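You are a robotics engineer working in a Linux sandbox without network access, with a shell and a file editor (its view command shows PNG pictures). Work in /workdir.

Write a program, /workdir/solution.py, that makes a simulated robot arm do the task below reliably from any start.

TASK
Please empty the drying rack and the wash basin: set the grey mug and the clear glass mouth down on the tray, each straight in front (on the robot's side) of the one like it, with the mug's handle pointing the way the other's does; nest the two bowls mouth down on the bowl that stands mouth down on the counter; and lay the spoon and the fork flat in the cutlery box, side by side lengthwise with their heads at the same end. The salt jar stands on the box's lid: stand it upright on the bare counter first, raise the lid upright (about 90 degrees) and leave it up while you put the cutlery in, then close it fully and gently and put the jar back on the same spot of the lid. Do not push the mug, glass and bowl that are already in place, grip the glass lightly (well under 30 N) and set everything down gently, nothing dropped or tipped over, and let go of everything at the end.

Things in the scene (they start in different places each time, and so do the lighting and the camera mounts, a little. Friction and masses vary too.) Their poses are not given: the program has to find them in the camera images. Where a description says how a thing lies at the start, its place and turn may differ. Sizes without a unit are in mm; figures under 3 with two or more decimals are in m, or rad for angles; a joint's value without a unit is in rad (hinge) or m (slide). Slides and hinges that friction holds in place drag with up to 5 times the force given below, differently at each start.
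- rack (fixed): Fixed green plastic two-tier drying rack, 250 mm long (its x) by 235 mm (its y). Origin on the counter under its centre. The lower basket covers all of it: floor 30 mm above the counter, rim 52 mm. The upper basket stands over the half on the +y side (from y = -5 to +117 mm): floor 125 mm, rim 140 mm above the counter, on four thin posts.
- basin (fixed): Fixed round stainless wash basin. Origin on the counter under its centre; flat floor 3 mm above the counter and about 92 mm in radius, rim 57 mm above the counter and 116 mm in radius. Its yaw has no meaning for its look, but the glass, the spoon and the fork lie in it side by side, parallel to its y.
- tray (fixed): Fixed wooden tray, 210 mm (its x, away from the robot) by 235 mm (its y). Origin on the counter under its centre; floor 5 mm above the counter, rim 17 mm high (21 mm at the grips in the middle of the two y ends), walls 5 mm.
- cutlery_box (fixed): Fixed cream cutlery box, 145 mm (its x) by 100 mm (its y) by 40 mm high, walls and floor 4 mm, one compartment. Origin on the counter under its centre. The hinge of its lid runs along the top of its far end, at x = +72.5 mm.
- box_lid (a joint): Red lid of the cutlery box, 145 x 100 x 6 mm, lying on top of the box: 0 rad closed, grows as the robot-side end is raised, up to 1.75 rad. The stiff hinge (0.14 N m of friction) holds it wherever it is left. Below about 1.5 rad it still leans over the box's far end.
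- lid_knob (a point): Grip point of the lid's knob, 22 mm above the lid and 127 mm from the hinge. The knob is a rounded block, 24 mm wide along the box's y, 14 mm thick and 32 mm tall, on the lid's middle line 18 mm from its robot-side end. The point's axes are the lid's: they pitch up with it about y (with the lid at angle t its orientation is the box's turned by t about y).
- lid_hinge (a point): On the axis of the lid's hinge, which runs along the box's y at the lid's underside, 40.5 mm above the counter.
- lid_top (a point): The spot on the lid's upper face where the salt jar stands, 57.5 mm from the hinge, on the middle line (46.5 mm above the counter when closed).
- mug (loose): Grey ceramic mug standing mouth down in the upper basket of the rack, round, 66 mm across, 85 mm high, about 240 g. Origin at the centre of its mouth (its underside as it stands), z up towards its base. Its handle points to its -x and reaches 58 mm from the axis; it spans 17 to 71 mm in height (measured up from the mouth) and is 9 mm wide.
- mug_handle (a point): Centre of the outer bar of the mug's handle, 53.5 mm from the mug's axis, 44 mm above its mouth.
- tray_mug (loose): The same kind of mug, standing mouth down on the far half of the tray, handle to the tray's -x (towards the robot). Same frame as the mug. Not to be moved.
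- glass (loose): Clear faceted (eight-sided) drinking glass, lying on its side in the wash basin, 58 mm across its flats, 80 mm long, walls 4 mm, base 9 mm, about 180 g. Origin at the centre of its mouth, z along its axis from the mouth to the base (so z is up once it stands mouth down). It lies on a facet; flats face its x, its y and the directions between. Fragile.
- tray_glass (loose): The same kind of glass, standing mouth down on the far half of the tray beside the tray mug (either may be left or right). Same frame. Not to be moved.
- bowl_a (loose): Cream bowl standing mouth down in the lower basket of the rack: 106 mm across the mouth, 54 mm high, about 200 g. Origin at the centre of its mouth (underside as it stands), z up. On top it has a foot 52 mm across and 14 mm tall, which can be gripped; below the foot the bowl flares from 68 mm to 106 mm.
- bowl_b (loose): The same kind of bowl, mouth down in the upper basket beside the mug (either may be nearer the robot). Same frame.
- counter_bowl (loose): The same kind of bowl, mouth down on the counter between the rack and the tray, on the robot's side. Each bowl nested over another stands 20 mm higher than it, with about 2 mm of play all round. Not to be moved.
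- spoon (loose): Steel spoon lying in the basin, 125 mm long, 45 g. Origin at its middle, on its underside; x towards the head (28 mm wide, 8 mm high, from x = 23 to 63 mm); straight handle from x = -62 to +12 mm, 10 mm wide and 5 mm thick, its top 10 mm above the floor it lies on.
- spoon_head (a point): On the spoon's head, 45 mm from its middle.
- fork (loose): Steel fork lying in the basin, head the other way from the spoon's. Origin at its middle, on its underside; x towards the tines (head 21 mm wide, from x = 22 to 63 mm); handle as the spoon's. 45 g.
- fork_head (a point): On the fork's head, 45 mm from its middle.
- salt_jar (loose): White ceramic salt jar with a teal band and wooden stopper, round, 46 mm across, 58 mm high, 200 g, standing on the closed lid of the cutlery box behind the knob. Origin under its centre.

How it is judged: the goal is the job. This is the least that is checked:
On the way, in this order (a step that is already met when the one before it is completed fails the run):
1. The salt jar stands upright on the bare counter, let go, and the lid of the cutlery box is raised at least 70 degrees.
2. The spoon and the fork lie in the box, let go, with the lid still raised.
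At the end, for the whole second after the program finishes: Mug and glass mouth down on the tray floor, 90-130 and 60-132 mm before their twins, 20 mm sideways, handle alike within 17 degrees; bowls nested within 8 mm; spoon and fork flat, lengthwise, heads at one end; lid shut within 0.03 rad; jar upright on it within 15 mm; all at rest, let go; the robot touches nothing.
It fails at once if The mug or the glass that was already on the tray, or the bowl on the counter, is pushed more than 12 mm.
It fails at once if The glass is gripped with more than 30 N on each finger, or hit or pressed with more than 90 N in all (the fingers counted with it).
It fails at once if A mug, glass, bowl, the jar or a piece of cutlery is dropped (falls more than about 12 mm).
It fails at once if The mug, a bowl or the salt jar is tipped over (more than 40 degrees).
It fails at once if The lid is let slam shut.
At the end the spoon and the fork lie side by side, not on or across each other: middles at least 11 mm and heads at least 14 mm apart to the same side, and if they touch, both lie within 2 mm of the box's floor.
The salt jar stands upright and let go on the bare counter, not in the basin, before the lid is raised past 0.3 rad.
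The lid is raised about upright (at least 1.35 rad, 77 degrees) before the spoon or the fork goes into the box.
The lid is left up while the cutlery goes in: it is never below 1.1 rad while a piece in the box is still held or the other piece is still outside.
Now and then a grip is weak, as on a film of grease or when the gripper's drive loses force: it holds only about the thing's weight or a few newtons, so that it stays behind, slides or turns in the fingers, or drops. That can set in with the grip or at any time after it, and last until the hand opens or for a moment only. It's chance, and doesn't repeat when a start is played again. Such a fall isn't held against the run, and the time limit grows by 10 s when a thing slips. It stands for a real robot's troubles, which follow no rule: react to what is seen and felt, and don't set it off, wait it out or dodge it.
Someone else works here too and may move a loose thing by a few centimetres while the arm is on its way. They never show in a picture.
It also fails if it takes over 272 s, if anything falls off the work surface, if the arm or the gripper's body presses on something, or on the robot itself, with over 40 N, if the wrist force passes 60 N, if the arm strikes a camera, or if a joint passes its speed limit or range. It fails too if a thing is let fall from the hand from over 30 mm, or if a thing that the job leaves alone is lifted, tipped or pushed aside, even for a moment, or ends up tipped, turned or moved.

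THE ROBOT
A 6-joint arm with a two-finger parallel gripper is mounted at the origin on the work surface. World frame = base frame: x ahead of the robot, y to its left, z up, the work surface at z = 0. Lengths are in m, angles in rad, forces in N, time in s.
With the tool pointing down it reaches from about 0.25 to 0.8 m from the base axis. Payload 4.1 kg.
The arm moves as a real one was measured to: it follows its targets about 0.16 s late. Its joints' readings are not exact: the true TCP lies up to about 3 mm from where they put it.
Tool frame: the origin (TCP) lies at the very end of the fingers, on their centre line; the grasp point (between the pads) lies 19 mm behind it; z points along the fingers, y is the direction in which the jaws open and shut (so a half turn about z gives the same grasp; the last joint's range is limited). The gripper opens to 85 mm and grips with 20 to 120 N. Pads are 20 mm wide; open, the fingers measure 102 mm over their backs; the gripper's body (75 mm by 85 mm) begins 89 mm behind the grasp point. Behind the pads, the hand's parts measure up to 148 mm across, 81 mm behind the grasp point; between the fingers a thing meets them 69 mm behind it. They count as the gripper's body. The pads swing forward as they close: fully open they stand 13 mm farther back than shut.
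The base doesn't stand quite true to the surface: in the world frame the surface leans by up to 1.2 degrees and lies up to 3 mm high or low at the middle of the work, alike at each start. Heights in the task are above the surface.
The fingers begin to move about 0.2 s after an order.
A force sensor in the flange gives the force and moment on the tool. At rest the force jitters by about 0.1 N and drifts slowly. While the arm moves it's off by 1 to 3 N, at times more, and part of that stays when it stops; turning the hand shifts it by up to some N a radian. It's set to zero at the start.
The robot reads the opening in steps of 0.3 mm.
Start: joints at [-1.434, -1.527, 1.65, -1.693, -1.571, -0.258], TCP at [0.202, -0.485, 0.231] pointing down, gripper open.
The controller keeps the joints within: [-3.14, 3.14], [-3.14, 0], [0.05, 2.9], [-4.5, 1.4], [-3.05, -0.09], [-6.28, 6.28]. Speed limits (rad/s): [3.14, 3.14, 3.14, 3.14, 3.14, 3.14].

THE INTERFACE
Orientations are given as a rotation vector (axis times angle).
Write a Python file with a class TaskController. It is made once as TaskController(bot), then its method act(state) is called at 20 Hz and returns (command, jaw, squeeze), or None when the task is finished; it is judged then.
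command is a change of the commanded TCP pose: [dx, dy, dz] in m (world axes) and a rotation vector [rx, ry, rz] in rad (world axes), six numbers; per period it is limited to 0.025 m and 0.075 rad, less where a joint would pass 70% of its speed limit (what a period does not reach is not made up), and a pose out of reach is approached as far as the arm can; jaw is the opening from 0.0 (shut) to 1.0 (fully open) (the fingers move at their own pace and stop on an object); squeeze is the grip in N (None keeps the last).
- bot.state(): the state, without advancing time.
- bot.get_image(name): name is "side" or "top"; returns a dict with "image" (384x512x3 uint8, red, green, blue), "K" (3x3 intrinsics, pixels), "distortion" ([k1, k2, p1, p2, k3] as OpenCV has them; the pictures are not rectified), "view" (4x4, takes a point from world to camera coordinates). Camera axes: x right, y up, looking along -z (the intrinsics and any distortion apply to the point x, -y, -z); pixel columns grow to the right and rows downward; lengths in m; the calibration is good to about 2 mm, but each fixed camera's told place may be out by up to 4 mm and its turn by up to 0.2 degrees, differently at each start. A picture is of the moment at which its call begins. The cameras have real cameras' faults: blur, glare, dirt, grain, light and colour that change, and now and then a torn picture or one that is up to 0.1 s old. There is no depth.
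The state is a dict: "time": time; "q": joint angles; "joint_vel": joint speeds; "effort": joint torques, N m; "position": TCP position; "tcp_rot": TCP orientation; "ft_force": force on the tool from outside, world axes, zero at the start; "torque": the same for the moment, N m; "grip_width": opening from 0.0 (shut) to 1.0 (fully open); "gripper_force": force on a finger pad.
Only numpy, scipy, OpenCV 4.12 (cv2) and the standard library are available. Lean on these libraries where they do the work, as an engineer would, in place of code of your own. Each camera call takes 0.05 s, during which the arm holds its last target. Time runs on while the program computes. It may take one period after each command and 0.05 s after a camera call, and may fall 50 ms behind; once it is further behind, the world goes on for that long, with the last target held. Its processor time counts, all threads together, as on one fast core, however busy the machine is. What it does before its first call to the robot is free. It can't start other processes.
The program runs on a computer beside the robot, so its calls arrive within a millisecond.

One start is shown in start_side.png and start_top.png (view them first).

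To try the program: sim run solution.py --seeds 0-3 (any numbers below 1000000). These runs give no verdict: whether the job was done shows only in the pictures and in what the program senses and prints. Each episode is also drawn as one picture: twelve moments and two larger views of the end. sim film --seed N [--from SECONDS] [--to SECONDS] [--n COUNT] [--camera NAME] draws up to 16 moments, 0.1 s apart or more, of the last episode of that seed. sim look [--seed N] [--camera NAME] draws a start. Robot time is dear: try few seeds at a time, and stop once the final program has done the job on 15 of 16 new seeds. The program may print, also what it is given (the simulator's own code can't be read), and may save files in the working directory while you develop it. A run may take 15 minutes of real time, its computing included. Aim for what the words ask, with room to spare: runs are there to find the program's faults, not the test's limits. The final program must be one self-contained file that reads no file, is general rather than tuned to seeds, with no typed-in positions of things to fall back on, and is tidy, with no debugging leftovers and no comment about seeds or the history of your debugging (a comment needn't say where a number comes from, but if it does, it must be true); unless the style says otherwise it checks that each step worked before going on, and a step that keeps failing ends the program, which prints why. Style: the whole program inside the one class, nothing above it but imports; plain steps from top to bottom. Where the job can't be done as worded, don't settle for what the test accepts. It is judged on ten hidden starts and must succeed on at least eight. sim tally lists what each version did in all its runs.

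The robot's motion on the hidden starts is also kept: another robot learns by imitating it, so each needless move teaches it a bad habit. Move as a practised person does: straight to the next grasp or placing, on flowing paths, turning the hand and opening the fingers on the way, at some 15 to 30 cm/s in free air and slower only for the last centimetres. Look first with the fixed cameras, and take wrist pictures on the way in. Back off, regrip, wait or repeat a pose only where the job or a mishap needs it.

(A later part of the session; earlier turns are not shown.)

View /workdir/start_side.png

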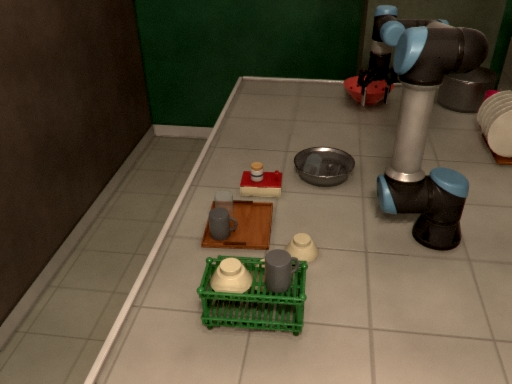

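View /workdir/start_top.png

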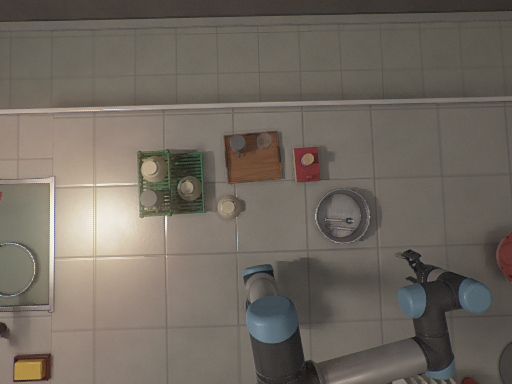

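```bash
cd /workdir; grep glance runs/s2.txt | sed -n 7,100p; python3 -c "
from rl import *
trace(3,3.1,4.2);trace(2,18.9,22,4);trace(2,41.7,46.5,4);show(2,9,76,[.52,-.1,0,0],'side',70,16)"
```

View /workdir/pics/film_24_2.png

View /workdir/pics/h.png

```text
    9.9    glance jar top [0. 0.] 0.75 0.75 0.78 dist 0.32
    10.3    glance jar top [0. 0.] 0.78 0.78 0.78 dist 0.27
    10.7    glance jar top [0.2 0. ] 0.74 0.74 0.78 dist 0.22
    11.0    glance jar side [-0.5  2.8] 0.42 0.42 0.51 dist 0.16
    11.3    glance jar side [0.  2.5] 0.49 0.49 0.51 dist 0.11
    11.7    glance jar side [0.  1.8] 0.48 0.48 0.51 dist 0.07
    47.1    glance jar side [ 0.5 50. ] 0.22 0.23 0.51 dist 0.15
    47.5    glance jar side [ 0.8 50.2] 0.24 0.22 0.51 dist 0.15
    47.8    glance jar side [ 1.  50.5] 0.23 0.22 0.51 dist 0.13
    48.1    glance jar side [ 0.8 50.2] 0.24 0.22 0.51 dist 0.12
    48.5    glance jar side [ 1.  50.2] 0.23 0.22 0.51 dist 0.11
    48.8    glance jar side [ 4.5 -2.5] 0.24 0.24 0.51 dist 0.08
    53.4    glance mug top [-2.5 -1. ] 0.30 0.30 0.34 dist 0.62
    53.7    glance mug top [-1.5 -0.5] 0.31 0.31 0.34 dist 0.58
    54.0    glance mug top [-1.2 -0.8] 0.36 0.36 0.34 dist 0.50
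    54.7    glance mug top [-1.8 -1. ] 0.31 0.31 0.34 dist 0.33
    55.0    glance mug top [-1.5 -2. ] 0.33 0.33 0.34 dist 0.25
    55.4    glance mug side [0.2 1.7] 0.51 0.51 0.51 dist 0.19
    55.7    glance mug side [0.5 1. ] 0.48 0.48 0.51 dist 0.14
    61.6    glance bowl_a top [ 0.2 -0.8] 0.59 0.59 0.61 dist 0.27
    62.0    glance bowl_a top [-0.2  0. ] 0.58 0.58 0.61 dist 0.25
    62.3    glance bowl_a top [ 0.  -1.2] 0.49 0.49 0.61 dist 0.20
    64.5    glance counter_bowl side [-0.5  2. ] 0.29 0.29 0.18 dist 0.22
    64.8    glance counter_bowl side [0.5 3. ] 0.28 0.28 0.18 dist 0.22
    65.2    glance counter_bowl side [-0.5  2.5] 0.26 0.26 0.18 dist 0.19
    65.5    glance counter_bowl side [-0.2  1.3] 0.17 0.17 0.18 dist 0.13
    68.0    glance bowl_b top [ 0.  -0.5] 0.53 0.53 0.53 dist 0.31
    68.3    glance bowl_b top [0. 0.] 0.51 0.51 0.53 dist 0.27
    68.7    glance bowl_b side [-1.2 -3.8] 0.51 0.51 0.46 dist 0.19
    69.0    glance bowl_b side [-1.  -4.2] 0.51 0.51 0.46 dist 0.14
    69.3    glance bowl_b side [-1.2 -3.8] 0.51 0.51 0.46 dist 0.13
3.12 [ 409.6 -323.9   19.4] [ 409.4 -323.7   18.9  -39.4   35. ] w 76.0 g 0.0 [ 0.1 -0.3 -0.8] [-59.8 -76.9   2.3]
3.17 [ 409.5 -323.8   19.2] [ 409.4 -323.7   18.9  -39.4   35. ] w 76.0 g 0.0 [-0.  -0.7 -0.6] [-61.5 -77.7   2.1]
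3.22 [ 409.4 -323.8   19.1] [ 409.4 -323.7   18.9  -39.4   35. ] w 70.2 g 0.0 [ 0.  -0.8 -0.4] [-61.5 -78.2   1.1]
3.27 [ 409.5 -323.7   19. ] [ 409.4 -323.7   18.9  -39.4   35. ] w 62.8 g 0.0 [ 0.7 -0.1 -0.5] [-52.3 -86.1  -7.1]
3.32 [ 409.3 -323.8   19. ] [ 409.4 -323.7   18.9  -39.4   35. ] w 57.0 g 22.6 [-1.1 -0.1  4.2] [-5.3 -4.7 -3.2]
3.37 [ 409.4 -323.8   19.1] [ 409.4 -323.7   18.9  -39.4   35. ] w 57.0 g 22.6 [-0.3 -1.   2.7] [-33.4 -35.8   1. ]
3.42 [ 409.4 -323.8   19.1] [ 409.4 -323.7   18.9  -39.4   35. ] w 57.0 g 22.6 [-0.1 -0.9  2.8] [-31.2 -35.3   0.2]
3.47 [ 409.4 -323.8   19.1] [ 409.4 -323.7   20.1  -39.4   35. ] w 56.8 g 23.1 [-1.2 -1.6 -0.2] [-75.9 -53.4  21.1]
3.52 [ 409.3 -323.7   19.1] [ 409.4 -323.7   22.6  -39.4   35. ] w 56.8 g 22.7 [-0.4 -1.2  0.4] [-56.6 -65.6   5.5]
3.57 [ 409.3 -323.7   19.2] [ 409.4 -323.7   26.4  -39.4   35. ] w 57.3 g 6.8 [-0.6 -0.9 -1.3] [-72.1 -84.1   6. ]
3.62 [ 409.3 -323.6   19.8] [ 409.4 -323.7   31.4  -39.4   35. ] w 57.3 g 6.6 [-0.8 -0.6 -2.3] [-69.6 -84.    3.9]
3.67 [ 409.2 -323.6   21.5] [ 409.4 -323.7   37.6  -39.4   35. ] w 57.3 g 6.3 [-1.3 -0.7 -2.1] [-67.6 -86.4   2.4]
3.72 [ 409.3 -323.6   24.1] [ 409.4 -323.7   45.1  -39.4   35. ] w 57.3 g 5.8 [-1.  -0.1 -2.1] [-64.5 -87.7  -1.6]
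3.77 [ 409.3 -323.5   27.9] [ 409.4 -323.7   53.9  -39.4   35. ] w 57.3 g 7.0 [-0.1  0.6 -2. ] [-64.7 -89.5  -1.6]
3.82 [ 409.2 -323.6   32.9] [ 409.4 -323.7   63.9  -39.4   35. ] w 57.3 g 7.6 [-0.1  0.5 -1.6] [-66.4 -88.5   0.5]
3.87 [ 409.3 -323.6   39. ] [ 409.4 -323.7   75.1  -39.4   35. ] w 57.0 g 7.8 [-1.1  0.1 -2.6] [-71.9 -84.    4.7]
3.92 [ 409.3 -323.7   46.5] [ 409.4 -323.7   87.6  -39.4   35. ] w 55.6 g 6.6 [ 0.3  1.  -1.8] [-60.2 -94.1  -5.4]
3.97 [ 409.4 -323.7   55.2] [ 409.4 -323.7   87.6  -39.4   35. ] w 44.4 g 0.0 [-0.4  0.5 -1.3] [-61.9 -82.6  -0.5]
18.90 [ 541.8 -186.3   58.9] [ 541.9 -185.3   59.     1.4    0. ] w 22.4 g 23.5 [-1.5 -6.6  2.4] [-237.    29.6    9. ]
19.10 [ 541.8 -186.3   59.3] [ 543.  -185.7   63.1    1.4    0. ] w 22.4 g 22.8 [ 0.2 -6.7 -5.1] [-240.7  -39.9   10.8]
19.30 [ 542.8 -186.4   63.1] [ 545.5 -186.    71.1    1.4    0. ] w 22.4 g 22.7 [ 2.1 -5.  -7.3] [-179.6  -45.4   10. ]
19.50 [ 545.2 -186.4   70.8] [ 550.  -186.1   82.3    1.4    0. ] w 22.4 g 22.6 [ 0.4 -3.5 -7.6] [-134.2    3.8    9.1]
19.70 [ 549.6 -186.4   81.8] [ 557.1 -186.1   95.8    1.4    0. ] w 22.4 g 22.5 [-1.3 -3.  -6.9] [-97.5  37.7   4.3]
19.90 [ 556.8 -186.3   95.1] [ 567.4 -185.9  110.5    1.4    0. ] w 22.4 g 22.4 [-2.  -1.  -7.4] [-80.5  55.4   4.3]
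20.10 [ 567.  -186.1  109.6] [ 581.  -185.6  124.9    1.4    0. ] w 22.4 g 22.2 [-3.1 -1.4 -6.8] [-73.9  72.5   1.3]
20.30 [ 580.4 -185.9  123.8] [ 597.4 -185.2  137.7    1.4    0. ] w 22.4 g 22.0 [-3.5 -1.8 -6.2] [-75.   96.3   1.3]
20.50 [ 596.7 -185.5  136.5] [ 615.9 -184.8  147.7    1.4    0. ] w 22.4 g 21.7 [-3.9 -0.9 -5.8] [-76.8 115.2   1.2]
20.70 [ 615.  -185.2  146.6] [ 635.2 -184.3  154.4    1.4    0. ] w 22.4 g 21.4 [-4.1 -1.1 -4.6] [-78.8 139.1   2.9]
20.90 [ 634.1 -184.8  153.4] [ 653.8 -183.9  157.9    1.4    0. ] w 22.4 g 21.1 [-5.9 -2.3 -2.9] [-87.5 151.4  -0.3]
21.10 [ 652.6 -184.4  157.2] [ 670.5 -183.4  158.8    1.4    0. ] w 22.4 g 20.7 [-5.  -1.1 -2.3] [-91.4 159.9   3.6]
21.30 [ 669.2 -184.1  158.3] [ 684.2 -183.2  157.9    1.4    0. ] w 22.4 g 20.4 [-5.2 -1.4 -1.9] [-91.1 161.2   0.8]
21.50 [ 683.  -183.8  157.7] [ 694.3 -183.   156.3    1.4    0. ] w 22.4 g 20.2 [-4.9 -1.9  0.1] [-94.8 158.5   3.5]
21.70 [ 693.2 -183.5  156.3] [ 700.5 -182.9  154.9    1.4    0. ] w 22.4 g 20.0 [-4.9 -2.1  2.2] [-91.5 146.2   2.4]
21.90 [ 699.5 -183.5  155.1] [ 702.5 -182.9  154.4    1.4    0. ] w 22.4 g 19.8 [-4.3 -2.8  1.8] [-85.6 141.3   3.9]
41.70 [ 694.8 -182.1  156.7] [ 694.7 -181.3  156.4    1.4    0. ] w 22.4 g 23.6 [ 0.1 -3.7  1.6] [-144.3   -0.2    8.5]
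41.90 [ 694.6 -182.2  156.8] [ 691.4 -181.6  157.     1.4    0. ] w 22.4 g 23.4 [ 4.  -3.8 -0.3] [-148.9 -120.1    9. ]
42.10 [ 691.4 -182.3  157.3] [ 683.8 -181.9  158.1    1.4    0. ] w 22.4 g 23.3 [ 5.  -2.9 -1.1] [-130.8 -184.3    8.1]
42.30 [ 684.1 -182.4  158.4] [ 672.2 -182.3  158.9    1.4    0. ] w 22.4 g 23.4 [ 5.9 -2.5  0.4] [-109.9 -192.4    7.9]
42.50 [ 672.7 -182.8  159.2] [ 657.2 -182.7  158.5    1.4    0. ] w 22.4 g 23.6 [ 6.2 -1.6  0.1] [ -77.6 -192.8    8.2]
42.70 [ 657.9 -183.1  159. ] [ 639.6 -183.1  155.7    1.4    0. ] w 22.4 g 23.9 [ 4.8 -1.5  1.9] [ -48.6 -189.3    6.1]
42.90 [ 640.6 -183.5  156.4] [ 620.8 -183.6  149.9    1.4    0. ] w 22.4 g 24.4 [4.4 0.2 5.4] [ -16.  -168.7    5.4]
43.10 [ 622.  -183.9  151. ] [ 602.1 -184.1  140.8    1.4    0. ] w 22.4 g 25.2 [2.7 2.  9.8] [  24.1 -112.2    5.1]
43.30 [ 603.4 -184.3  142.1] [ 584.9 -184.5  129.     1.4    0. ] w 22.4 g 25.9 [ 0.7  2.3 11.7] [ 54.  -46.6   1.8]
43.50 [ 586.1 -184.7  130.3] [ 570.2 -184.9  115.2    1.4    0. ] w 22.4 g 26.5 [-1.5  3.  11.8] [73.2  9.2 -0.3]
43.70 [ 571.3 -184.9  116.3] [ 558.8 -185.1  100.7    1.4    0. ] w 22.4 g 27.1 [-3.   3.6 11.4] [80.7 41.4 -1.8]
43.90 [ 559.7 -185.2  101.8] [ 550.7 -185.3   87.     1.4    0. ] w 22.4 g 27.6 [-3.3  3.6  9.6] [85.3 69.4 -0.9]
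44.10 [ 551.4 -185.4   88.1] [ 545.5 -185.5   75.5    1.4    0. ] w 22.4 g 28.0 [-3.7  3.8  8.8] [85.1 85.7 -2.5]
44.30 [ 546.  -185.4   76.6] [ 542.4 -185.5   67.3    1.4    0. ] w 22.4 g 28.1 [-4.3  3.7  8.5] [81.4 84.  -0.6]
44.50 [ 542.8 -185.5   68.3] [ 541.  -185.6   63.     1.4    0. ] w 22.4 g 28.2 [-3.9  2.8  7.9] [78.7 69.6 -0.5]
44.70 [ 541.3 -185.5   64. ] [ 540.8 -185.6   62.5    1.4    0. ] w 22.4 g 28.2 [-2.   3.8  6.6] [65.6 32.   2.5]
44.90 [ 541.  -185.6   62.8] [ 540.8 -185.6   61.3    1.4    0. ] w 22.4 g 28.3 [-3.8  3.6  7.6] [72.  53.7 -0.3]
45.10 [ 540.7 -185.6   61.7] [ 540.8 -185.6   60.1    1.4    0. ] w 22.4 g 28.4 [-6.2  3.9  8.3] [ 74.9 137.5   0.2]
45.30 [ 540.4 -185.6   60.4] [ 540.8 -185.6   58.9    1.4    0. ] w 22.4 g 28.5 [-8.6  3.9  9.1] [ 83.1 210.1   0.7]
45.50 [ 540.2 -185.6   59.1] [ 540.8 -185.6   57.7    1.4    0. ] w 22.4 g 28.6 [-11.4   3.6   9.1] [ 78.9 286.6  -4.8]
45.70 [ 540.  -185.6   57.9] [ 540.8 -185.6   56.5    1.4    0. ] w 22.4 g 28.7 [-13.1   3.3   9.9] [ 83.  349.4  -4.5]
45.90 [ 539.9 -185.6   56.6] [ 540.8 -185.6   55.3    1.4    0. ] w 22.4 g 28.7 [-15.    3.4  10.3] [ 82.8 390.9  -4.2]
46.10 [ 539.8 -185.6   55.4] [ 540.8 -185.6   54.1    1.4    0. ] w 22.4 g 28.8 [-15.4   3.5  10.2] [ 81.6 423.   -4.8]
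46.30 [ 539.6 -185.6   54.1] [ 540.8 -185.6   53.2    1.4    0. ] w 22.4 g 28.8 [-16.    3.2   9.7] [ 86.4 443.   -2.5]
46.50 [ 539.5 -185.6   53.2] [ 540.8 -185.6   53.2    1.4    0. ] w 22.4 g 28.8 [-17.    3.9  10.7] [ 80.4 474.3  -7.6]
```

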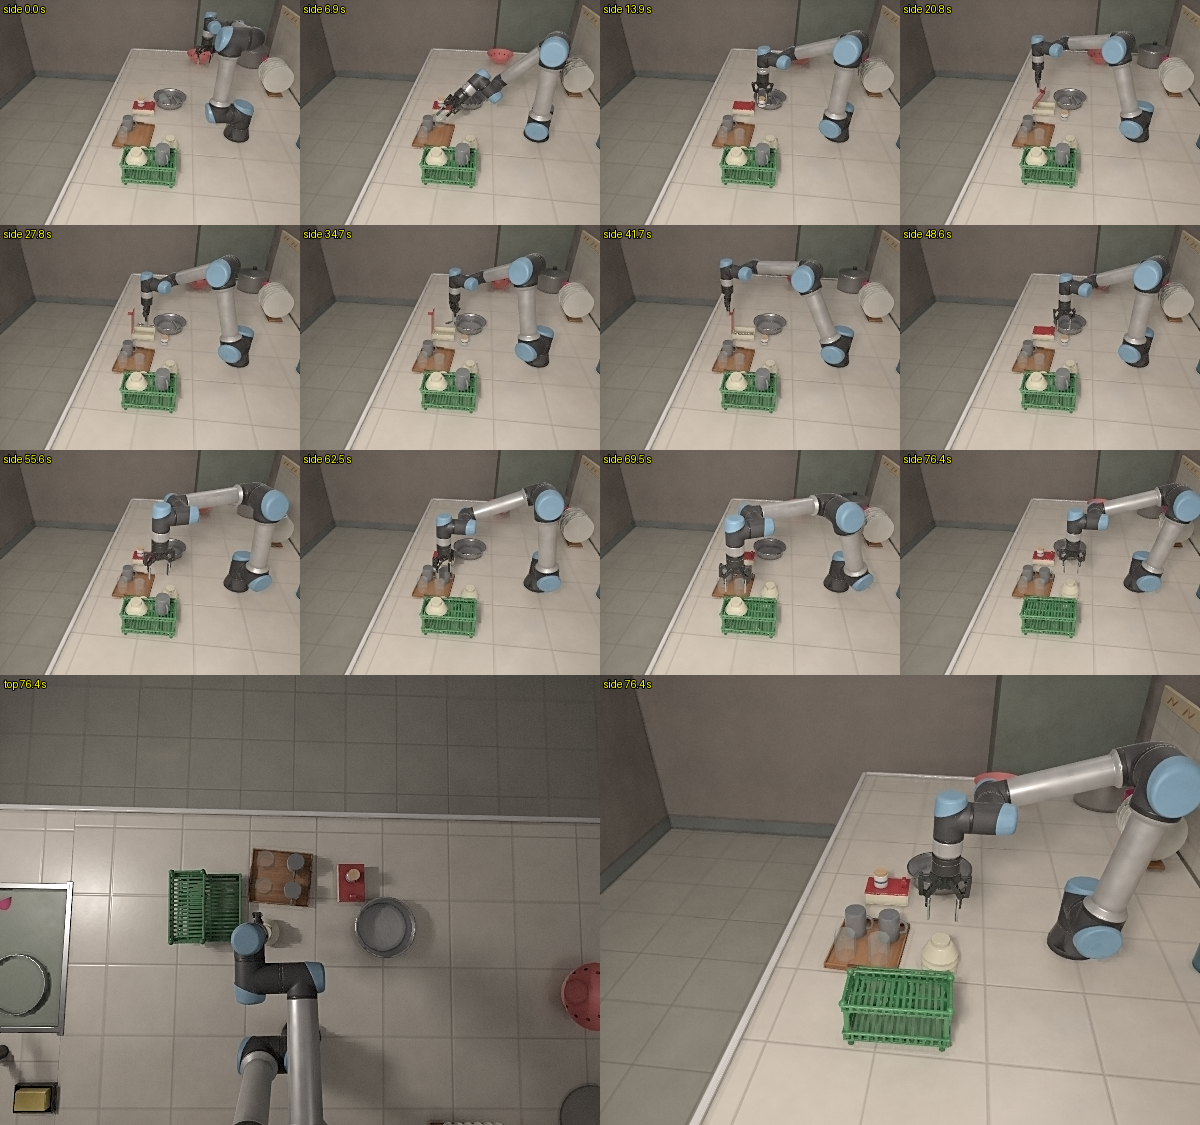

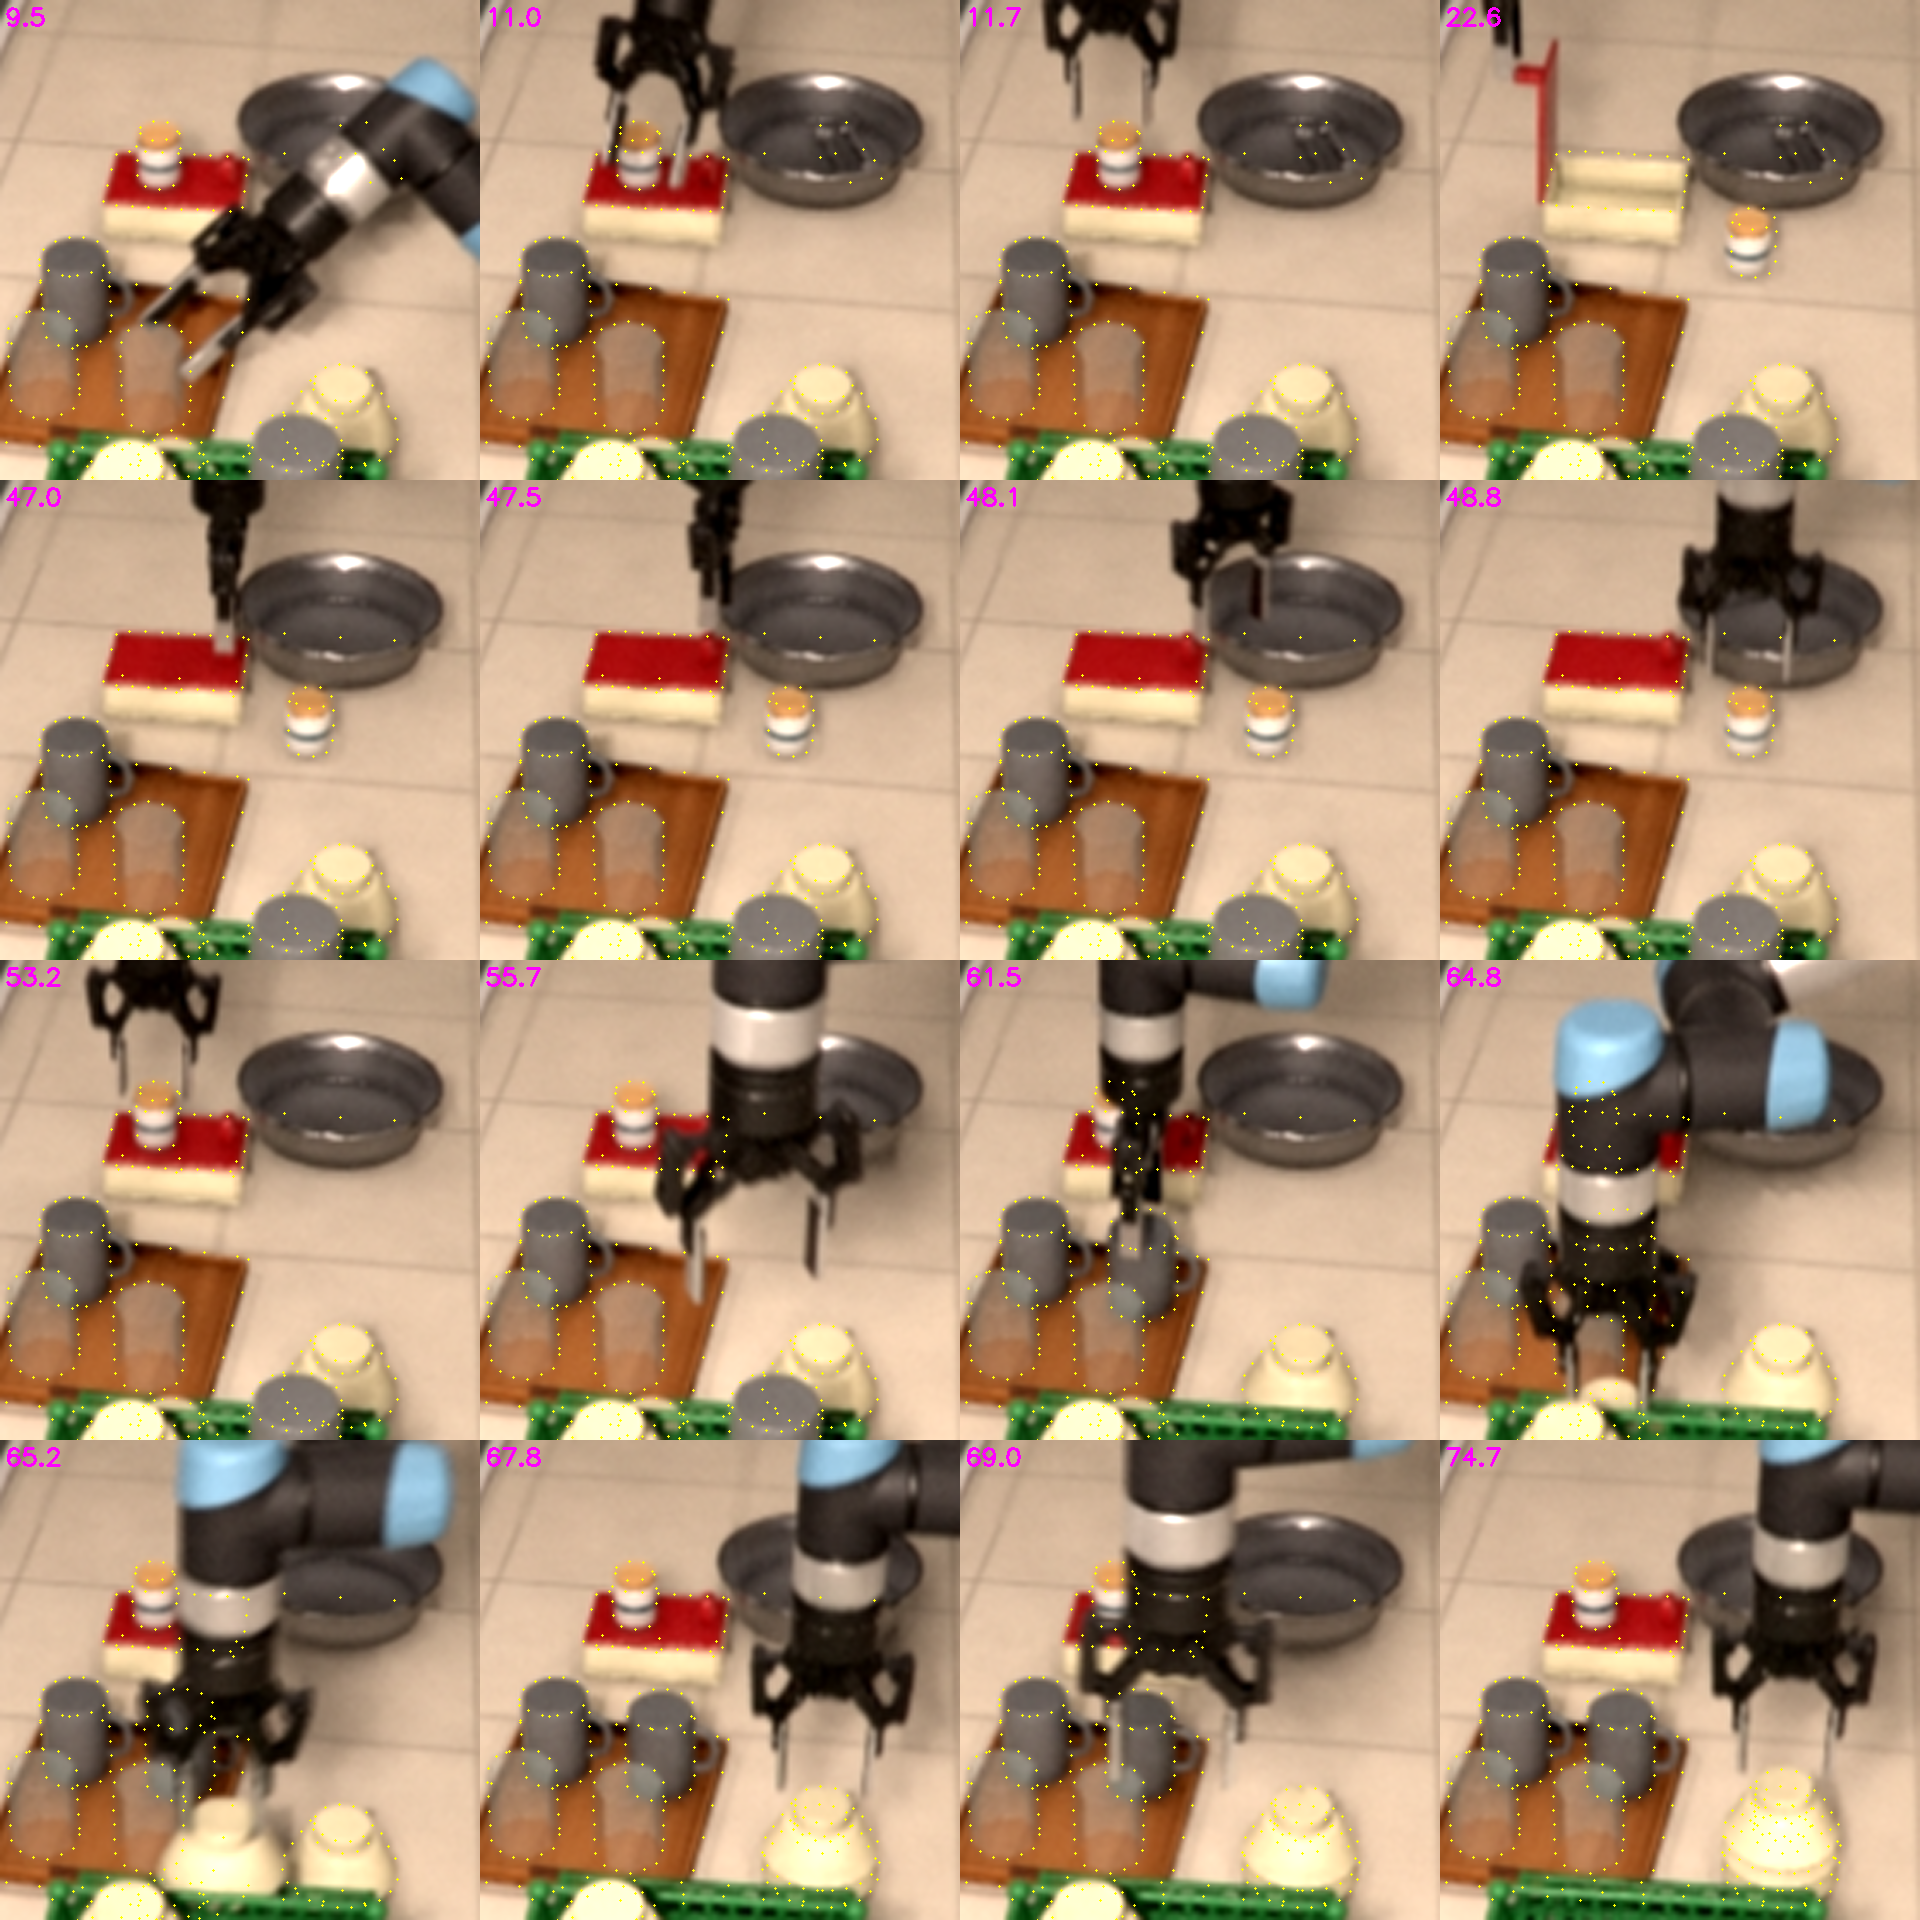

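```bash
cd /workdir; python3 - <<'E'
from ed import *
cut("    def job(self)","    def before(",'''    def job(self):
        self.turned = Rotation.from_rotvec(self.state["tcp_rot"])
        heading = self.turned.apply([1, 0, 0])
        self.target = np.r_[self.hand, np.arctan2(heading[1], heading[0]), 0.0]
        self.survey()
        jar_home = self.pose["jar"].copy()

        yield from self.insist("set the glass on the tray", self.move_glass)
        yield from self.insist("stand the jar on the counter", self.move_jar, self.free_spot())
        yield from self.insist("raise the lid", self.raise_lid)
        yield from self.insist("lay the spoon in the box", self.move_cutlery, "spoon")
        yield from self.insist("lay the fork in the box", self.move_cutlery, "fork")
        yield from self.insist("close the lid", self.close_lid)
        yield from self.insist("put the jar back", self.move_jar, jar_home)
        yield from self.insist("set the mug on the tray", self.move_mug)
        yield from self.insist("nest the lower basket's bowl", self.move_bowl, "bowl_a", "counter_bowl")
        yield from self.insist("nest the upper basket's bowl", self.move_bowl, "bowl_b", "bowl_a")

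        # A last look. These steps do nothing for a thing that is still in its place.
        yield from self.follow([self.target + [0, 0, 0.03, 0, 0]])
        self.review()
        yield from self.insist("put the glass right", self.move_glass)
        yield from self.insist("put the mug right", self.move_mug)
        yield from self.insist("put the jar right", self.move_jar, jar_home)
        print("Done.")

    def insist(self, what, step, *details):
        for _ in range(5):
            try:
                return (yield from step(*details))
            except self.Mishap as mishap:
                name, trouble = mishap.args
                print(f"{self.state['time']:.1f} s, trying to {what}: {trouble}.")
            yield from self.recover(name)
        raise self.GiveUp(f"could not {what} in five tries")

    def move_glass(self):
        """Grips the lying glass with the hand leaning towards its base, and swings it upright on the way."""
        def spot():
            return np.r_[self.before("tray_glass", 0.102)[:3], facing]

        # Pointing ahead and to the left keeps the wrist clear of the robot's base and of the rack.
        lean, facing = np.radians([35, 35])
        if "glass" in self.pose:
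            yaw = self.nearest(self.pose["glass"][3])
            flip = yaw - self.pose["glass"][3]
            # The fingertips go past the centre of mass, which lies 9 mm towards the base.
            along, down = 0.009 - 0.019 * np.sin(lean), 0.019 * np.cos(lean)
            yield from self.pick("glass", lambda p: np.r_[self.at(p, along, 0, 0.029 - down)[:3], p[3] + flip, lean * np.cos(flip)])
            yaw = self.target[3] + self.wrap(facing - self.pose["glass"][3])
            yield from self.put("set_glass", spot, (down, 0, 0.04 + along), yaw, (lean - np.pi / 2) * np.cos(flip), doubt=0.007)
            if not self.calibrate("set_glass", self.picture("top")):
                raise self.Mishap("set_glass", "it is not where it was put")
        elif not self.is_at("set_glass", spot(), 0.013):
            yaw = self.nearest(self.pose["tray"][3])
            yield from self.pick("set_glass", lambda p: np.r_[p[:3] + [0, 0, 0.035], yaw, 0])
            yield from self.put("set_glass", spot, (0, 0, 0.035), yaw)

    def move_jar(self, spot):
        if not self.is_at("jar", spot, 0.008):
            yaw = self.nearest(self.pose["box"][3] + np.pi / 2)
            yield from self.pick("jar", lambda p: np.r_[p[:3] + [0, 0, 0.014], yaw, 0])
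            yield from self.put("jar", lambda: spot, (0, 0, 0.014), yaw)

    def raise_lid(self):
        if self.lid < 1.48:
            yield from self.swing_lid(1.65)
        if self.lid < 1.48:
            raise self.Mishap("lid", f"it stands at only {self.lid:.2f} rad")

    def close_lid(self):
        self.lid = self.lid_angle()
        yield from self.swing_lid(-0.11)
        if self.lid > 0.05:
            raise self.Mishap("lid", f"it is still open by {self.lid:.2f} rad")

    def swing_lid(self, goal):
        """Leads the knob round the hinge with a light grip, in which it pivots and lags a little.

        The hand gives way to forces across the arc, and stops when the lid is felt to be shut.
        """
        box = self.pose["box"]
        yaw = self.nearest(box[3])

        def knob():
            return np.r_[self.placed(self.on_lid([-0.127, 0, 0.03], self.lid), box) - [0, 0, 0.012], yaw, 0]

        yield from self.travel(knob, "lid")
        rest = np.median(self.forces, axis=0)
        yield from self.grip("lid")
        give, rate, drags = np.zeros(5), 0.0, []
        while abs(goal - self.lid) > 0.005:
            rate = min(rate + 0.1, 0.9, 0.1 + 4 * (goal - self.lid if goal > 0 else max(self.lid - 0.03, 0)))
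            self.lid += np.sign(goal) * rate * self.PERIOD
            tangent = self.placed(np.array([np.sin(self.lid + 0.23), 0, np.cos(self.lid + 0.23)]), box) - box[:3]
            drags.append((self.forces[-1] - rest) @ tangent)
            strain = self.forces[-1] - rest - drags[-1] * tangent
            give[:3] += 2.5e-5 * (strain - np.clip(strain, -2.5, 2.5))
            if goal < 0 and self.lid < 0.02 and drags[-1] > np.median(drags[-30:]) + 6:
                break
            if abs(drags[-1]) > 32:
                raise self.Mishap("lid", "it is blocked")
            yield self.command(knob() + give)
            self.check_grip()
        self.note("swing", self.lid, give[:3] * 1000, np.median(drags), drags[-1], self.hand[2] * 1000)
        yield from self.release(0.035)
        self.lid = self.lid_angle()

    def move_cutlery(self, name):
        """The spoon goes in whichever way round is nearer; the fork goes beside it the same way round."""
        def spot():
            place = self.at(self.pose["box"], 0, 0.018 if name == "spoon" else -0.018, 0.004)
            place[3] += np.pi * (np.cos(self.pose["spoon"][3] - place[3]) < 0)
            return place

        if not self.is_at(name, spot(), 0.009, 0.1):
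            yield from self.pick(name, lambda p: np.r_[self.at(p, -0.001, 0, 0.002)[:3], self.nearest(p[3]), 0])
            yield from self.put(name, spot, (-0.001, 0, 0.002), self.target[3] + self.wrap(spot()[3] - self.pose[name][3]))

    def move_mug(self):
        """Grips the mug across its handle's direction."""
        def spot():
            return self.before("tray_mug", 0.107)

        if not self.is_at("mug", spot(), 0.012, 0.2):
            yield from self.pick("mug", lambda p: np.r_[p[:3] + [0, 0, 0.038], self.nearest(p[3]), 0])
            yield from self.put("mug", spot, (0, 0, 0.038), self.target[3] + self.wrap(spot()[3] - self.pose["mug"][3]))

    def move_bowl(self, name, under):
        """Grips the foot with the jaws along the rack, which keeps the hand clear of the upper basket."""
        def spot():
            return self.pose[under] + [0, 0, 0.02, 0]

        if not self.is_at(name, spot(), 0.006):
            yaw = self.nearest(self.pose["rack"][3] + np.pi / 2)
            yield from self.pick(name, lambda p: np.r_[p[:3] + [0, 0, 0.039], yaw, 0])
            yield from self.put(name, spot, (0, 0, 0.039), yaw, doubt=0.003, watch=under)

''')
cut("    def pick(","    def route(",'''    def pick(self, name, grasp):
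        """Goes to the hand pose that `grasp` gives for the thing's pose, and grips it."""
        yield from self.travel(lambda: grasp(self.pose[name]), name)
        yield from self.grip(name)

    def put(self, name, spot, hold, yaw, tilt=0.0, doubt=0.0015, watch=None):
        """Carries the held thing to its spot, lowers it until it is felt to stand, and lets go.

        `hold` is where the TCP is in the thing's frame, and `doubt` how far out its height may be.
        """
        def goal():
            return np.r_[self.at(spot(), *hold)[:3] + [0, 0, hover], yaw, tilt]

        hover = 0.048 if name in self.CUTLERY else 0.013 + doubt
        yield from self.travel(goal, watch, hang=0.056 if tilt else hold[2], end_speed=0.04)
        if name == "mug":
            seen, score = self.handle_yaw(self.picture("side"), np.r_[self.hand - hold, spot()[3]], 1.0, (-1, 0.3, 0.5))
            self.note("askew", np.degrees(seen - spot()[3]), score)
            if score > 0.25 and abs(seen - spot()[3]) > 0.12:
                yield from self.follow([self.target - [0, 0, 0, seen - spot()[3], 0]])
        high = yield from self.touch_down(spot()[2] + hold[2], doubt)
        self.note(name, "touched", high * 1000, self.forces[-1] - self.forces[0])
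        del self.pose[self.held]
        self.pose[name] = spot().copy()
        if name in ("set_glass", "jar", "mug") and not self.weak:
            jaw = np.array([[-np.sin(self.target[3]), np.cos(self.target[3])]])
            self.stood[name] = np.eye(2) if tilt else jaw
        yield from self.release(0.06 if tilt else 0.045)
        if self.weak or abs(high) > doubt + 0.003:
            raise self.Mishap(name, "it may have shifted in the fingers")

    def grip(self, name):
        width, _, _, self.squeeze = self.GRIPS[name]
        stroke, self.opening = self.opening - width, 0.0
        yield from self.pause(0.35 + stroke / 0.15)
        self.held, self.gripped_at, self.weak = name, self.target.copy(), False
        self.stood.pop(name, None)
        self.note(name, "grip", self.state["grip_width"] * 85, self.state["gripper_force"], self.forces[-1] - self.forces[-8])
        self.check_grip()

    def check_grip(self):
        """Notices a lost thing, and a weak grip while there is still time to take a new one."""
        name = self.held
        if name and 0.085 * self.state["grip_width"] < self.GRIPS[name][0] - 0.0075:
            self.held = None
            raise self.Mishap(name, "it is not in the fingers")
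        if name and name != "lid" and not self.weak and self.state["gripper_force"] < 0.5 * self.squeeze:
            self.weak = True
            self.note("WEAK", self.state["gripper_force"])
            if self.gap(self.hand, self.gripped_at) < 0.008:
                raise self.Mishap(name, "the grip is weak")

    def release(self, back):
        """Opens the fingers a little and draws them straight back."""
        width, _, margin, _ = self.GRIPS[self.held]
        self.held, self.opening = None, width + margin
        yield from self.pause(0.3)
        yield from self.follow([self.target - np.r_[back * self.attitude(self.target).apply([0, 0, 1]), 0, 0]], 0.15)

    def touch_down(self, level, doubt):
        """Lowers the hand, creeping where the touch is due. Returns how far above the level it came."""
        nudges, free, moment = 0, list(self.forces)[-5:], self.state["torque"]
        while self.target[2] > level - doubt - 0.005:
            speed = np.clip(5 * (self.target[2] - level - doubt), 0.006, 0.02 if self.weak else 0.045)
            yield self.command(self.target - [0, 0, speed * self.PERIOD, 0, 0])
            self.check_grip()
            push, high = (self.forces[-1] - np.median(free[-12:], axis=0))[2], self.hand[2] - level
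            if push < 2.5:
                free.append(self.forces[-1])
            elif self.held in self.CUTLERY and 0.028 < high < 0.041 and nudges < 4:
                # One end has met the rim of the box, and the moment tells which.
                nudges += 1
                self.note("RIM", high * 1000, push, (self.state["torque"] - moment) * 100)
                away = 0.004 * np.sign((self.state["torque"] - moment)[1])
                yield self.command(np.r_[self.target[0] + away, self.target[1], level + 0.044, self.target[3:]])
                yield from self.pause(0.3)
            elif high < doubt + 0.003 or push > 8:
                yield self.command(np.r_[self.target[:2], self.hand[2], self.target[3:]])
                break
        return self.hand[2] - level

    # ---------------------------------------------------------------- moving

    def travel(self, goal, name, hang=0.0, end_speed=0.0):
        """Goes over whatever is in the way and down to the goal, changing course if the named thing moves."""
        arrived = False
        while not arrived:
            # The top camera sees past the hand into the basin only while the hand is high.
            peek = 0.19 if name in self.CUTLERY and self.state["time"] > self.seen_at.get(name, 0) + 1 else 0
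            arrived = yield from self.follow(self.route(goal(), hang, peek), end_speed, name, landing=True)

''')
rep(("def route(self, goal, hang):","def route(self, goal, hang, last_height):"),
("        shares = np.linspace(0, 1, 40)\n","        if np.abs(goal - start).max() < 0.006:\n            return [goal]\n        shares = np.linspace(0, 1, 40)\n"),
("        need[0], need[-1] = max(need[0], start[2] + (0.04 if self.held else 0)), max(need[-1], goal[2] + 0.04)\n","        need[0] = max(need[0], start[2] + (0.04 if self.held else 0))\n        need[-1] = max(need[-1], goal[2] + 0.03, last_height)\n"),
("watch=None, opening=None, landing=False","watch=None, landing=False"),
('''            if opening and gone > min(0.02, run[-1] / 4):
                self.opening = opening
''','''            if watch and not self.held:
                if gone > min(0.02, run[-1] / 4):
                    self.opening = sum(self.GRIPS[watch][:2])
                sizes = np.linalg.norm(self.forces, axis=1)
                if sizes[-1] > sizes.min() + 9:
                    yield self.command(np.r_[self.hand + [0, 0, 0.01], self.target[3:]])
                    raise self.Mishap(watch, "the hand has met something")
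'''),
("        self.held = None\n        self.stood = {}\n","        self.held, self.gripped_at, self.weak = None, None, False\n        self.stood, self.seen_at = {}, {}\n"),
("self.doubt = 8 * np.eye(3)","self.doubt = 8 * np.eye(2)"),
('''    # Radius and height.''','''    GRIPS["set_glass"] = GRIPS["glass"]
    CUTLERY = ("spoon", "fork")
    # Radius and height.'''),
('"glass": (0.058, 0.018','"glass": (0.058, 0.022'),('"jar": (0.046, 0.022','"jar": (0.046, 0.028'),
('(0.01, 0.016, 0.007, 40), "fork": (0.01, 0.016, 0.007, 40)','(0.01, 0.018, 0.01, 30), "fork": (0.01, 0.018, 0.01, 30)'),
("score > 0.33 else","score > 0.24 else"))
cut("    def glance(","    def lid_angle(",'''    def recover(self, name):
        """Frees the hand and finds the thing again, so that the step can start afresh."""
        if self.held and name != "lid":
            above = np.r_[self.gripped_at[:2], self.hand[2], self.gripped_at[3:]]
            try:
                yield from self.follow([above, self.gripped_at])
                yield from self.pause(0.1)
                yield from self.release(0)
                yield from self.pause(0.15)
                return
            except self.Mishap:
                print("It has slipped out.")
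        if self.held:
            yield from self.release(0.03)
        lost_at, self.speed = self.hand.copy(), 0.0
        if name == "lid":
            yield from self.follow([self.target + [0, 0, 0.03, 0, 0]])
            self.lid = self.lid_angle()
            return
        yield from self.step_aside(lost_at)
        self.find_again(name, lost_at)

    def step_aside(self, place):
        """Moves the hand up and to the right of a place, from where the arm does not hide it from the cameras."""
        high = max(self.target[2] + 0.03, 0.23 if place[1] < -0.1 else 0.26)
        camera = self.views["top"]["matrix"]
        eye = -np.linalg.solve(camera[:, :3], camera[:, 3])
        aside = place + (eye - place) * high / eye[2] - [0, 0.16 if place[1] < -0.1 else 0.24, 0]
        aside[:2] *= min(1, 0.7 / np.linalg.norm(aside[:2]))
        yield from self.follow([np.r_[self.target[:2], high, self.target[3:]], np.r_[aside[:2], high, self.target[3], 0]])
        yield from self.pause(0.2)

    def find_again(self, name, place):
        """Searches every surface round a place for a thing that got away."""
        views = [self.picture("top", 3), self.picture("side", 3)]
        before = self.pose.pop(name)
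        self.stood.pop(name, None)
        # A lying thing is expected to have turned with the hand.
        yaw = before[3] + (self.target[3] - self.gripped_at[3] if name == "glass" and self.gap(place, before) > 0.06 else 0)
        finds = []
        for shape in ("glass", "set_glass") if "glass" in name else (name,):
            turn = np.pi if shape in self.CUTLERY else np.pi / 2 if shape == "glass" else 0
            nearby = place + self.grid(*[np.linspace(-0.1, 0.1, 21)] * 2, [0])
            for height in np.unique(self.ground(nearby, shape)):
                if height < 0:
                    continue
                found, score = self.fit(views[:1], shape, np.r_[place[:2], height, yaw], 0.1, turn, allowed=lambda p: (
                    (self.ground(p, shape) == height) & self.vacant(p, shape)))
                if shape not in self.CUTLERY and height != 0.03 and score > 0:
                    found, score = self.fit(views, shape, found, 0.004, min(turn, 0.1))
                finds.append((score, shape, found))
        found, score = self.fit(views[:1] if name in ("spoon", "fork", "bowl_a") else views, name, before, 0.016,
                                0.3 if name in ("glass", *self.CUTLERY) else 0)
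        finds.append((1.2 * score, name, found))
        self.note("finds", [(round(float(s), 2), n, p * [1000, 1000, 1000, 57.3]) for s, n, p in finds])
        score, name, found = max(finds, key=lambda find: find[0])
        if score < (0.5 if name in self.CUTLERY else 0.15):
            raise self.GiveUp(f"the {name} is nowhere to be seen in a pose in which it can be gripped")
        if name == "mug":
            found[3] = self.mug_yaw(*views, found)
        self.pose[name], self.seen_at[name] = found, self.bot.state()["time"]

    def ground(self, points, name):
        """The height of what the thing would rest on at each of these places; -1 where it could not rest."""
        pose, heights = self.pose, np.zeros(len(points))
        surfaces = [(pose["tray"], (0.08, 0.093), 0, 0.005), (pose["basin"], (0, 0), 0.075, 0.003),
                    (pose["box"], (0.055, 0.036), 0, 0.004 if self.lid > 1 else 0.0465),
                    (pose["rack"], (0.095, 0.088), 0, 0.03), (self.at(pose["rack"], 0, 0.056, 0), (0.095, 0.03), 0, 0.125)]
        if name in ("bowl_a", "bowl_b"):
            under = pose["counter_bowl" if name == "bowl_a" else "bowl_a"]
            surfaces.append((under, (0, 0), 0.015, under[2] + 0.02))
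        for centre, halves, radius, height in surfaces:
            gap = self.gap(points, centre, *halves) - radius
            heights[gap < 0.045] = -1
            heights[gap <= 0] = height
        return heights

    def vacant(self, points, name):
        """Where the named thing could be without being in another's place."""
        free = np.ones(len(points), bool)
        for other, pose in self.pose.items():
            if other != name and other in self.CUTLERY and name in self.CUTLERY:
                free &= self.gap(points, pose, 0.05, 0) > 0.011
            elif other != name and other in self.SIZES and not ("bowl" in name and "bowl" in other and pose[2] < 0.025):
                free &= self.gap(points, pose) > 0.04
        return free

    def glance(self, watch):
        """A look on the way at whatever is in sight. Returns whether the watched thing has moved."""
        self.last_glance = self.state["time"]
        camera, names = "top", self.in_sight("top")
        if watch not in names and watch not in ("spoon", "fork", "bowl_a") and watch in self.in_sight("side"):
            camera, names = "side", [watch]
        view = self.picture(camera)
        for name in sorted(names, key=lambda name: name != watch):
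            if name in self.stood:
                self.calibrate(name, view)
            elif self.has_moved(name, view) and name == watch:
                return True
        return False

    def has_moved(self, name, view):
        """Checks that a thing still shows where it was. If it clearly shows elsewhere, takes that as its place."""
        pose, usual = self.pose[name], self.clarity.get((name, view["name"]))
        if usual is None:
            return False
        self.seen_at[name] = self.state["time"]
        wobble = self.grid(*[(-0.0025, 0, 0.0025)] * 2, [0])
        for again in (False, True):
            view = self.picture(view["name"], 3) if again else view
            here = self.score(view, name, pose, wobble).max()
            self.note("   glance", name, view["name"], here / usual, np.linalg.norm(self.hand - pose[:3]))
            if here > 0.75 * usual:
                return False
            found, score = self.fit([view], name, pose, 0.056, 0.2 * (name in self.CUTLERY), allowed=lambda p: self.vacant(p, name))
            self.note("   search", name, view["name"], (found - pose)[:2] * 1000, here, score, usual)
            if score < max(0.6 * usual, 0.2, here / 0.7):
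                return False
        self.pose[name] = self.fit([view], name, found, 0.004, 0.4 * (name in ("glass", *self.CUTLERY)))[0]
        print(f"{self.state['time']:.1f} s: the {name} has moved.")
        return True

    def in_sight(self, camera):
        """The loose things that the arm does not hide from this camera."""
        view = self.views[camera]
        clear = self.unhidden(view, self.state)
        rims = {name: self.ring(1000 * radius, 0, 1000 * height, sides=8) for name, (radius, height) in self.SIZES.items()}
        rims.update(dict.fromkeys(self.CUTLERY, self.grid(np.linspace(-0.07, 0.06, 8), (-0.01, 0.01), [0])))
        return [name for name, rim in rims.items() if name in self.pose and name != self.held and cv2.remap(
            clear, self.pixels(view, self.placed(rim, self.pose[name]))[None], None, cv2.INTER_NEAREST).mean() > 0.9]

    def calibrate(self, name, view):
        """Looks for a thing just set down, and returns whether it is there.

        In the directions in which the grip fixed it, it stands where the hand was: that ties the cameras to the arm.
        """
        axes = self.stood.pop(name, None)
        found, score = self.fit([view], name, self.pose[name], 0.016)
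        self.note("calib", name, view["name"], (found - self.pose[name])[:2] * 1000, score, "shift", self.shift[:2] * 1000)
        if score < (0.33 if name == "set_glass" else 0.2):
            return False
        if axes is not None and self.gap(found, self.pose[name]) < 0.012:
            gain = self.doubt @ axes.T @ np.linalg.inv(axes @ self.doubt @ axes.T + np.eye(len(axes)))
            self.doubt += np.eye(2) - gain @ axes @ self.doubt
            change = gain @ axes @ (found - self.pose[name])[:2]
            self.shift[:2] += change
            self.target[:2] += change
        self.pose[name], self.clarity[name, view["name"]] = found, score
        return True

    def review(self):
        """Measures once more where the things on the tray and the jar stand."""
        top, side = self.picture("top", 3), self.picture("side")
        for name in ("tray_glass", "tray_mug", "set_glass", "mug", "jar"):
            if name in self.in_sight("top"):
                self.pose[name] = self.fit([top], name, self.pose[name], 0.04, allowed=lambda p: self.vacant(p, name))[0]
        if "mug" in self.in_sight("top"):
            self.pose["mug"][3] = self.mug_yaw(top, side, self.pose["mug"])
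        self.note("review", self.in_sight("top"), self.local(self.pose["mug"], self.pose["tray_mug"]) * 1000, np.degrees(self.wrap(self.pose["mug"][3] - self.pose["tray"][3])), self.local(self.pose["set_glass"], self.pose["tray_glass"]) * 1000, self.local(self.pose["jar"], self.pose["box"]) * 1000)

    def mug_yaw(self, top, side, mug):
        """In the rack, the slats drown the handle from above; if the side camera can't see it, it is behind the mug."""
        if mug[2] < 0.1:
            return self.handle_yaw(top, mug, np.pi, (-1, 0, 0.8) if mug[2] > 0 else (-1, 0, 0))[0]
        yaw, score = self.handle_yaw(side, np.r_[mug[:3], 0], 1.9, (1, -1.2, 0.7))
        self.note("handle", np.degrees(yaw), score)
        return yaw if score > 0.24 else 1.15

''')
cut('''        yaw, score = self.handle_yaw(side, pose["mug"]''','''        rough = self.blob(top, (0.5''','''        pose["mug"][3] = self.mug_yaw(top, side, pose["mug"])
''')
rep(("shown = [np.sin(yaw) < 0 or cv2","in_front = view[\"name\"] == \"side\" and np.sin(yaw) < 0\n            shown = [in_front or cv2"),
('''        del self.pose[self.held]
''','''        del self.pose[self.held]
        self.clarity.pop((name, "top"), None)
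'''),
# per-part tints
('''        parts, tint = self.shapes[name]
        points, normals = self.outline(view, [self.placed(part, pose) for part in parts])
        evidence = self.edges(view, points + slides, normals, tint)
''','''        parts, tints = self.shapes[name]
        points, normals, counts = self.outline(view, [self.placed(part, pose) for part in parts])
        tints = np.repeat(np.broadcast_to(tints, (len(parts), 3)), counts, axis=0)
        evidence = self.edges(view, points + slides, normals, tints)
'''),
("np.vstack(normals).astype(np.float32)\n","np.vstack(normals).astype(np.float32), [len(p) for p in points]\n"),
("points, normals = self.outline(view, [self.placed(self.on_lid","points, normals, _ = self.outline(view, [self.placed(self.on_lid"),
("cv2.transform(across, np.array([tint], float))","cv2.transform(across * np.float32(tint), np.ones((1, 3)))"),
('"jar": ([ring(20, 58), ring(23, 0, 50)], (0, 0.5, 0))','"jar": ([ring(20.5, 52, 58), ring(22.5, 1, 49)], ((0.7, 0.7, -1.4), (-0.5, 0.4, 0.4)))'))
E
python3 -c "
from rl import *
c,I,S=start(2)
for i in I:
  t=i[1]['time']
  if 9<t<12 or 16<t<23 or 47<t<49 or 53<t<55:
    v=pic(c,i,S); f,s=c.fit([v],'jar',c.pose['jar'],.05); print('%.1f'%t,i[0],f[:2]*1000,'%.2f'%s)
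for sd in range(16):
  c=mk(sd); v=c.picture('top',3); r=c.handle_yaw(v,c.pose['tray_mug'],np.pi,(-1,0,.8)); print(sd,'%.0f %.2f'%(np.degrees(r[0]-c.pose['tray'][3]),r[1]),rel(c,c.pose['jar'],c.pose['box']),'%.2f %.2f'%(c.clarity['jar','top'],c.clarity['jar','side']))
"
```

```text
9.5 side [ 615.5 -177.1] 0.89
9.6 top [ 614.7 -182.6] 0.86
9.9 top [ 614.7 -182.4] 0.82
10.3 top [ 614.5 -182.4] 0.90
10.7 top [ 615.  -183.1] 0.82
11.0 side [ 614.7 -177.6] 0.72
11.3 side [ 615.5 -177.9] 0.89
11.7 side [ 615.5 -177.9] 0.90
16.1 side [ 448.3 -100.8] 0.41
22.6 side [ 448.8 -100.5] 0.47
22.8 top [ 448.  -108.5] 0.58
47.1 side [ 449.  -100.5] 0.46
47.5 side [ 449.3 -100.3] 0.48
47.8 side [ 449.3 -100.3] 0.47
48.1 side [ 449.3 -100.3] 0.47
48.5 side [ 449.  -101.3] 0.46
48.8 side [ 450.8 -105.3] 0.45
53.2 side [ 619.7 -176.4] 0.89
53.4 top [ 639.2 -138.4] 0.14
53.7 top [ 637.  -129.9] 0.01
54.0 top [ 580.  -199.4] 0.16
54.4 top [ 620.5 -180.9] 0.81
54.7 top [ 621.  -182.6] 0.88
0 -2 0.36 [11.8 -0.9  0. ] 0.83 0.79
1 0 0.42 [19.3 -2.9  0. ] 0.74 0.70
2 2 0.59 [17.4  3.6  0. ] 0.90 0.98
3 0 0.79 [18.3  1.2  0. ] 0.87 0.88
4 -2 0.56 [15.1  3.5  0. ] 0.79 0.88
5 -4 0.24 [20.2 -0.5  0. ] 0.81 0.76
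6 0 0.67 [19.9 -1.7  0. ] 0.90 0.81
7 4 0.58 [15.5 -0.5  0. ] 0.92 0.87
8 -2 0.60 [18.  -2.2  0. ] 0.83 0.89
9 2 0.62 [18.2  3.3  0. ] 0.82 0.64
10 2 0.78 [19.2  3.   0. ] 0.88 0.75
11 0 0.40 [20.7  3.6  0. ] 0.74 0.80
12 2 0.72 [12.4  2.9  0. ] 0.89 0.87
13 0 0.61 [14.7  0.7  0. ] 0.81 0.82
14 -2 0.53 [14.  -2.5  0. ] 0.86 0.79
15 2 0.52 [16.1  1.9  0. ] 0.72 0.40
```

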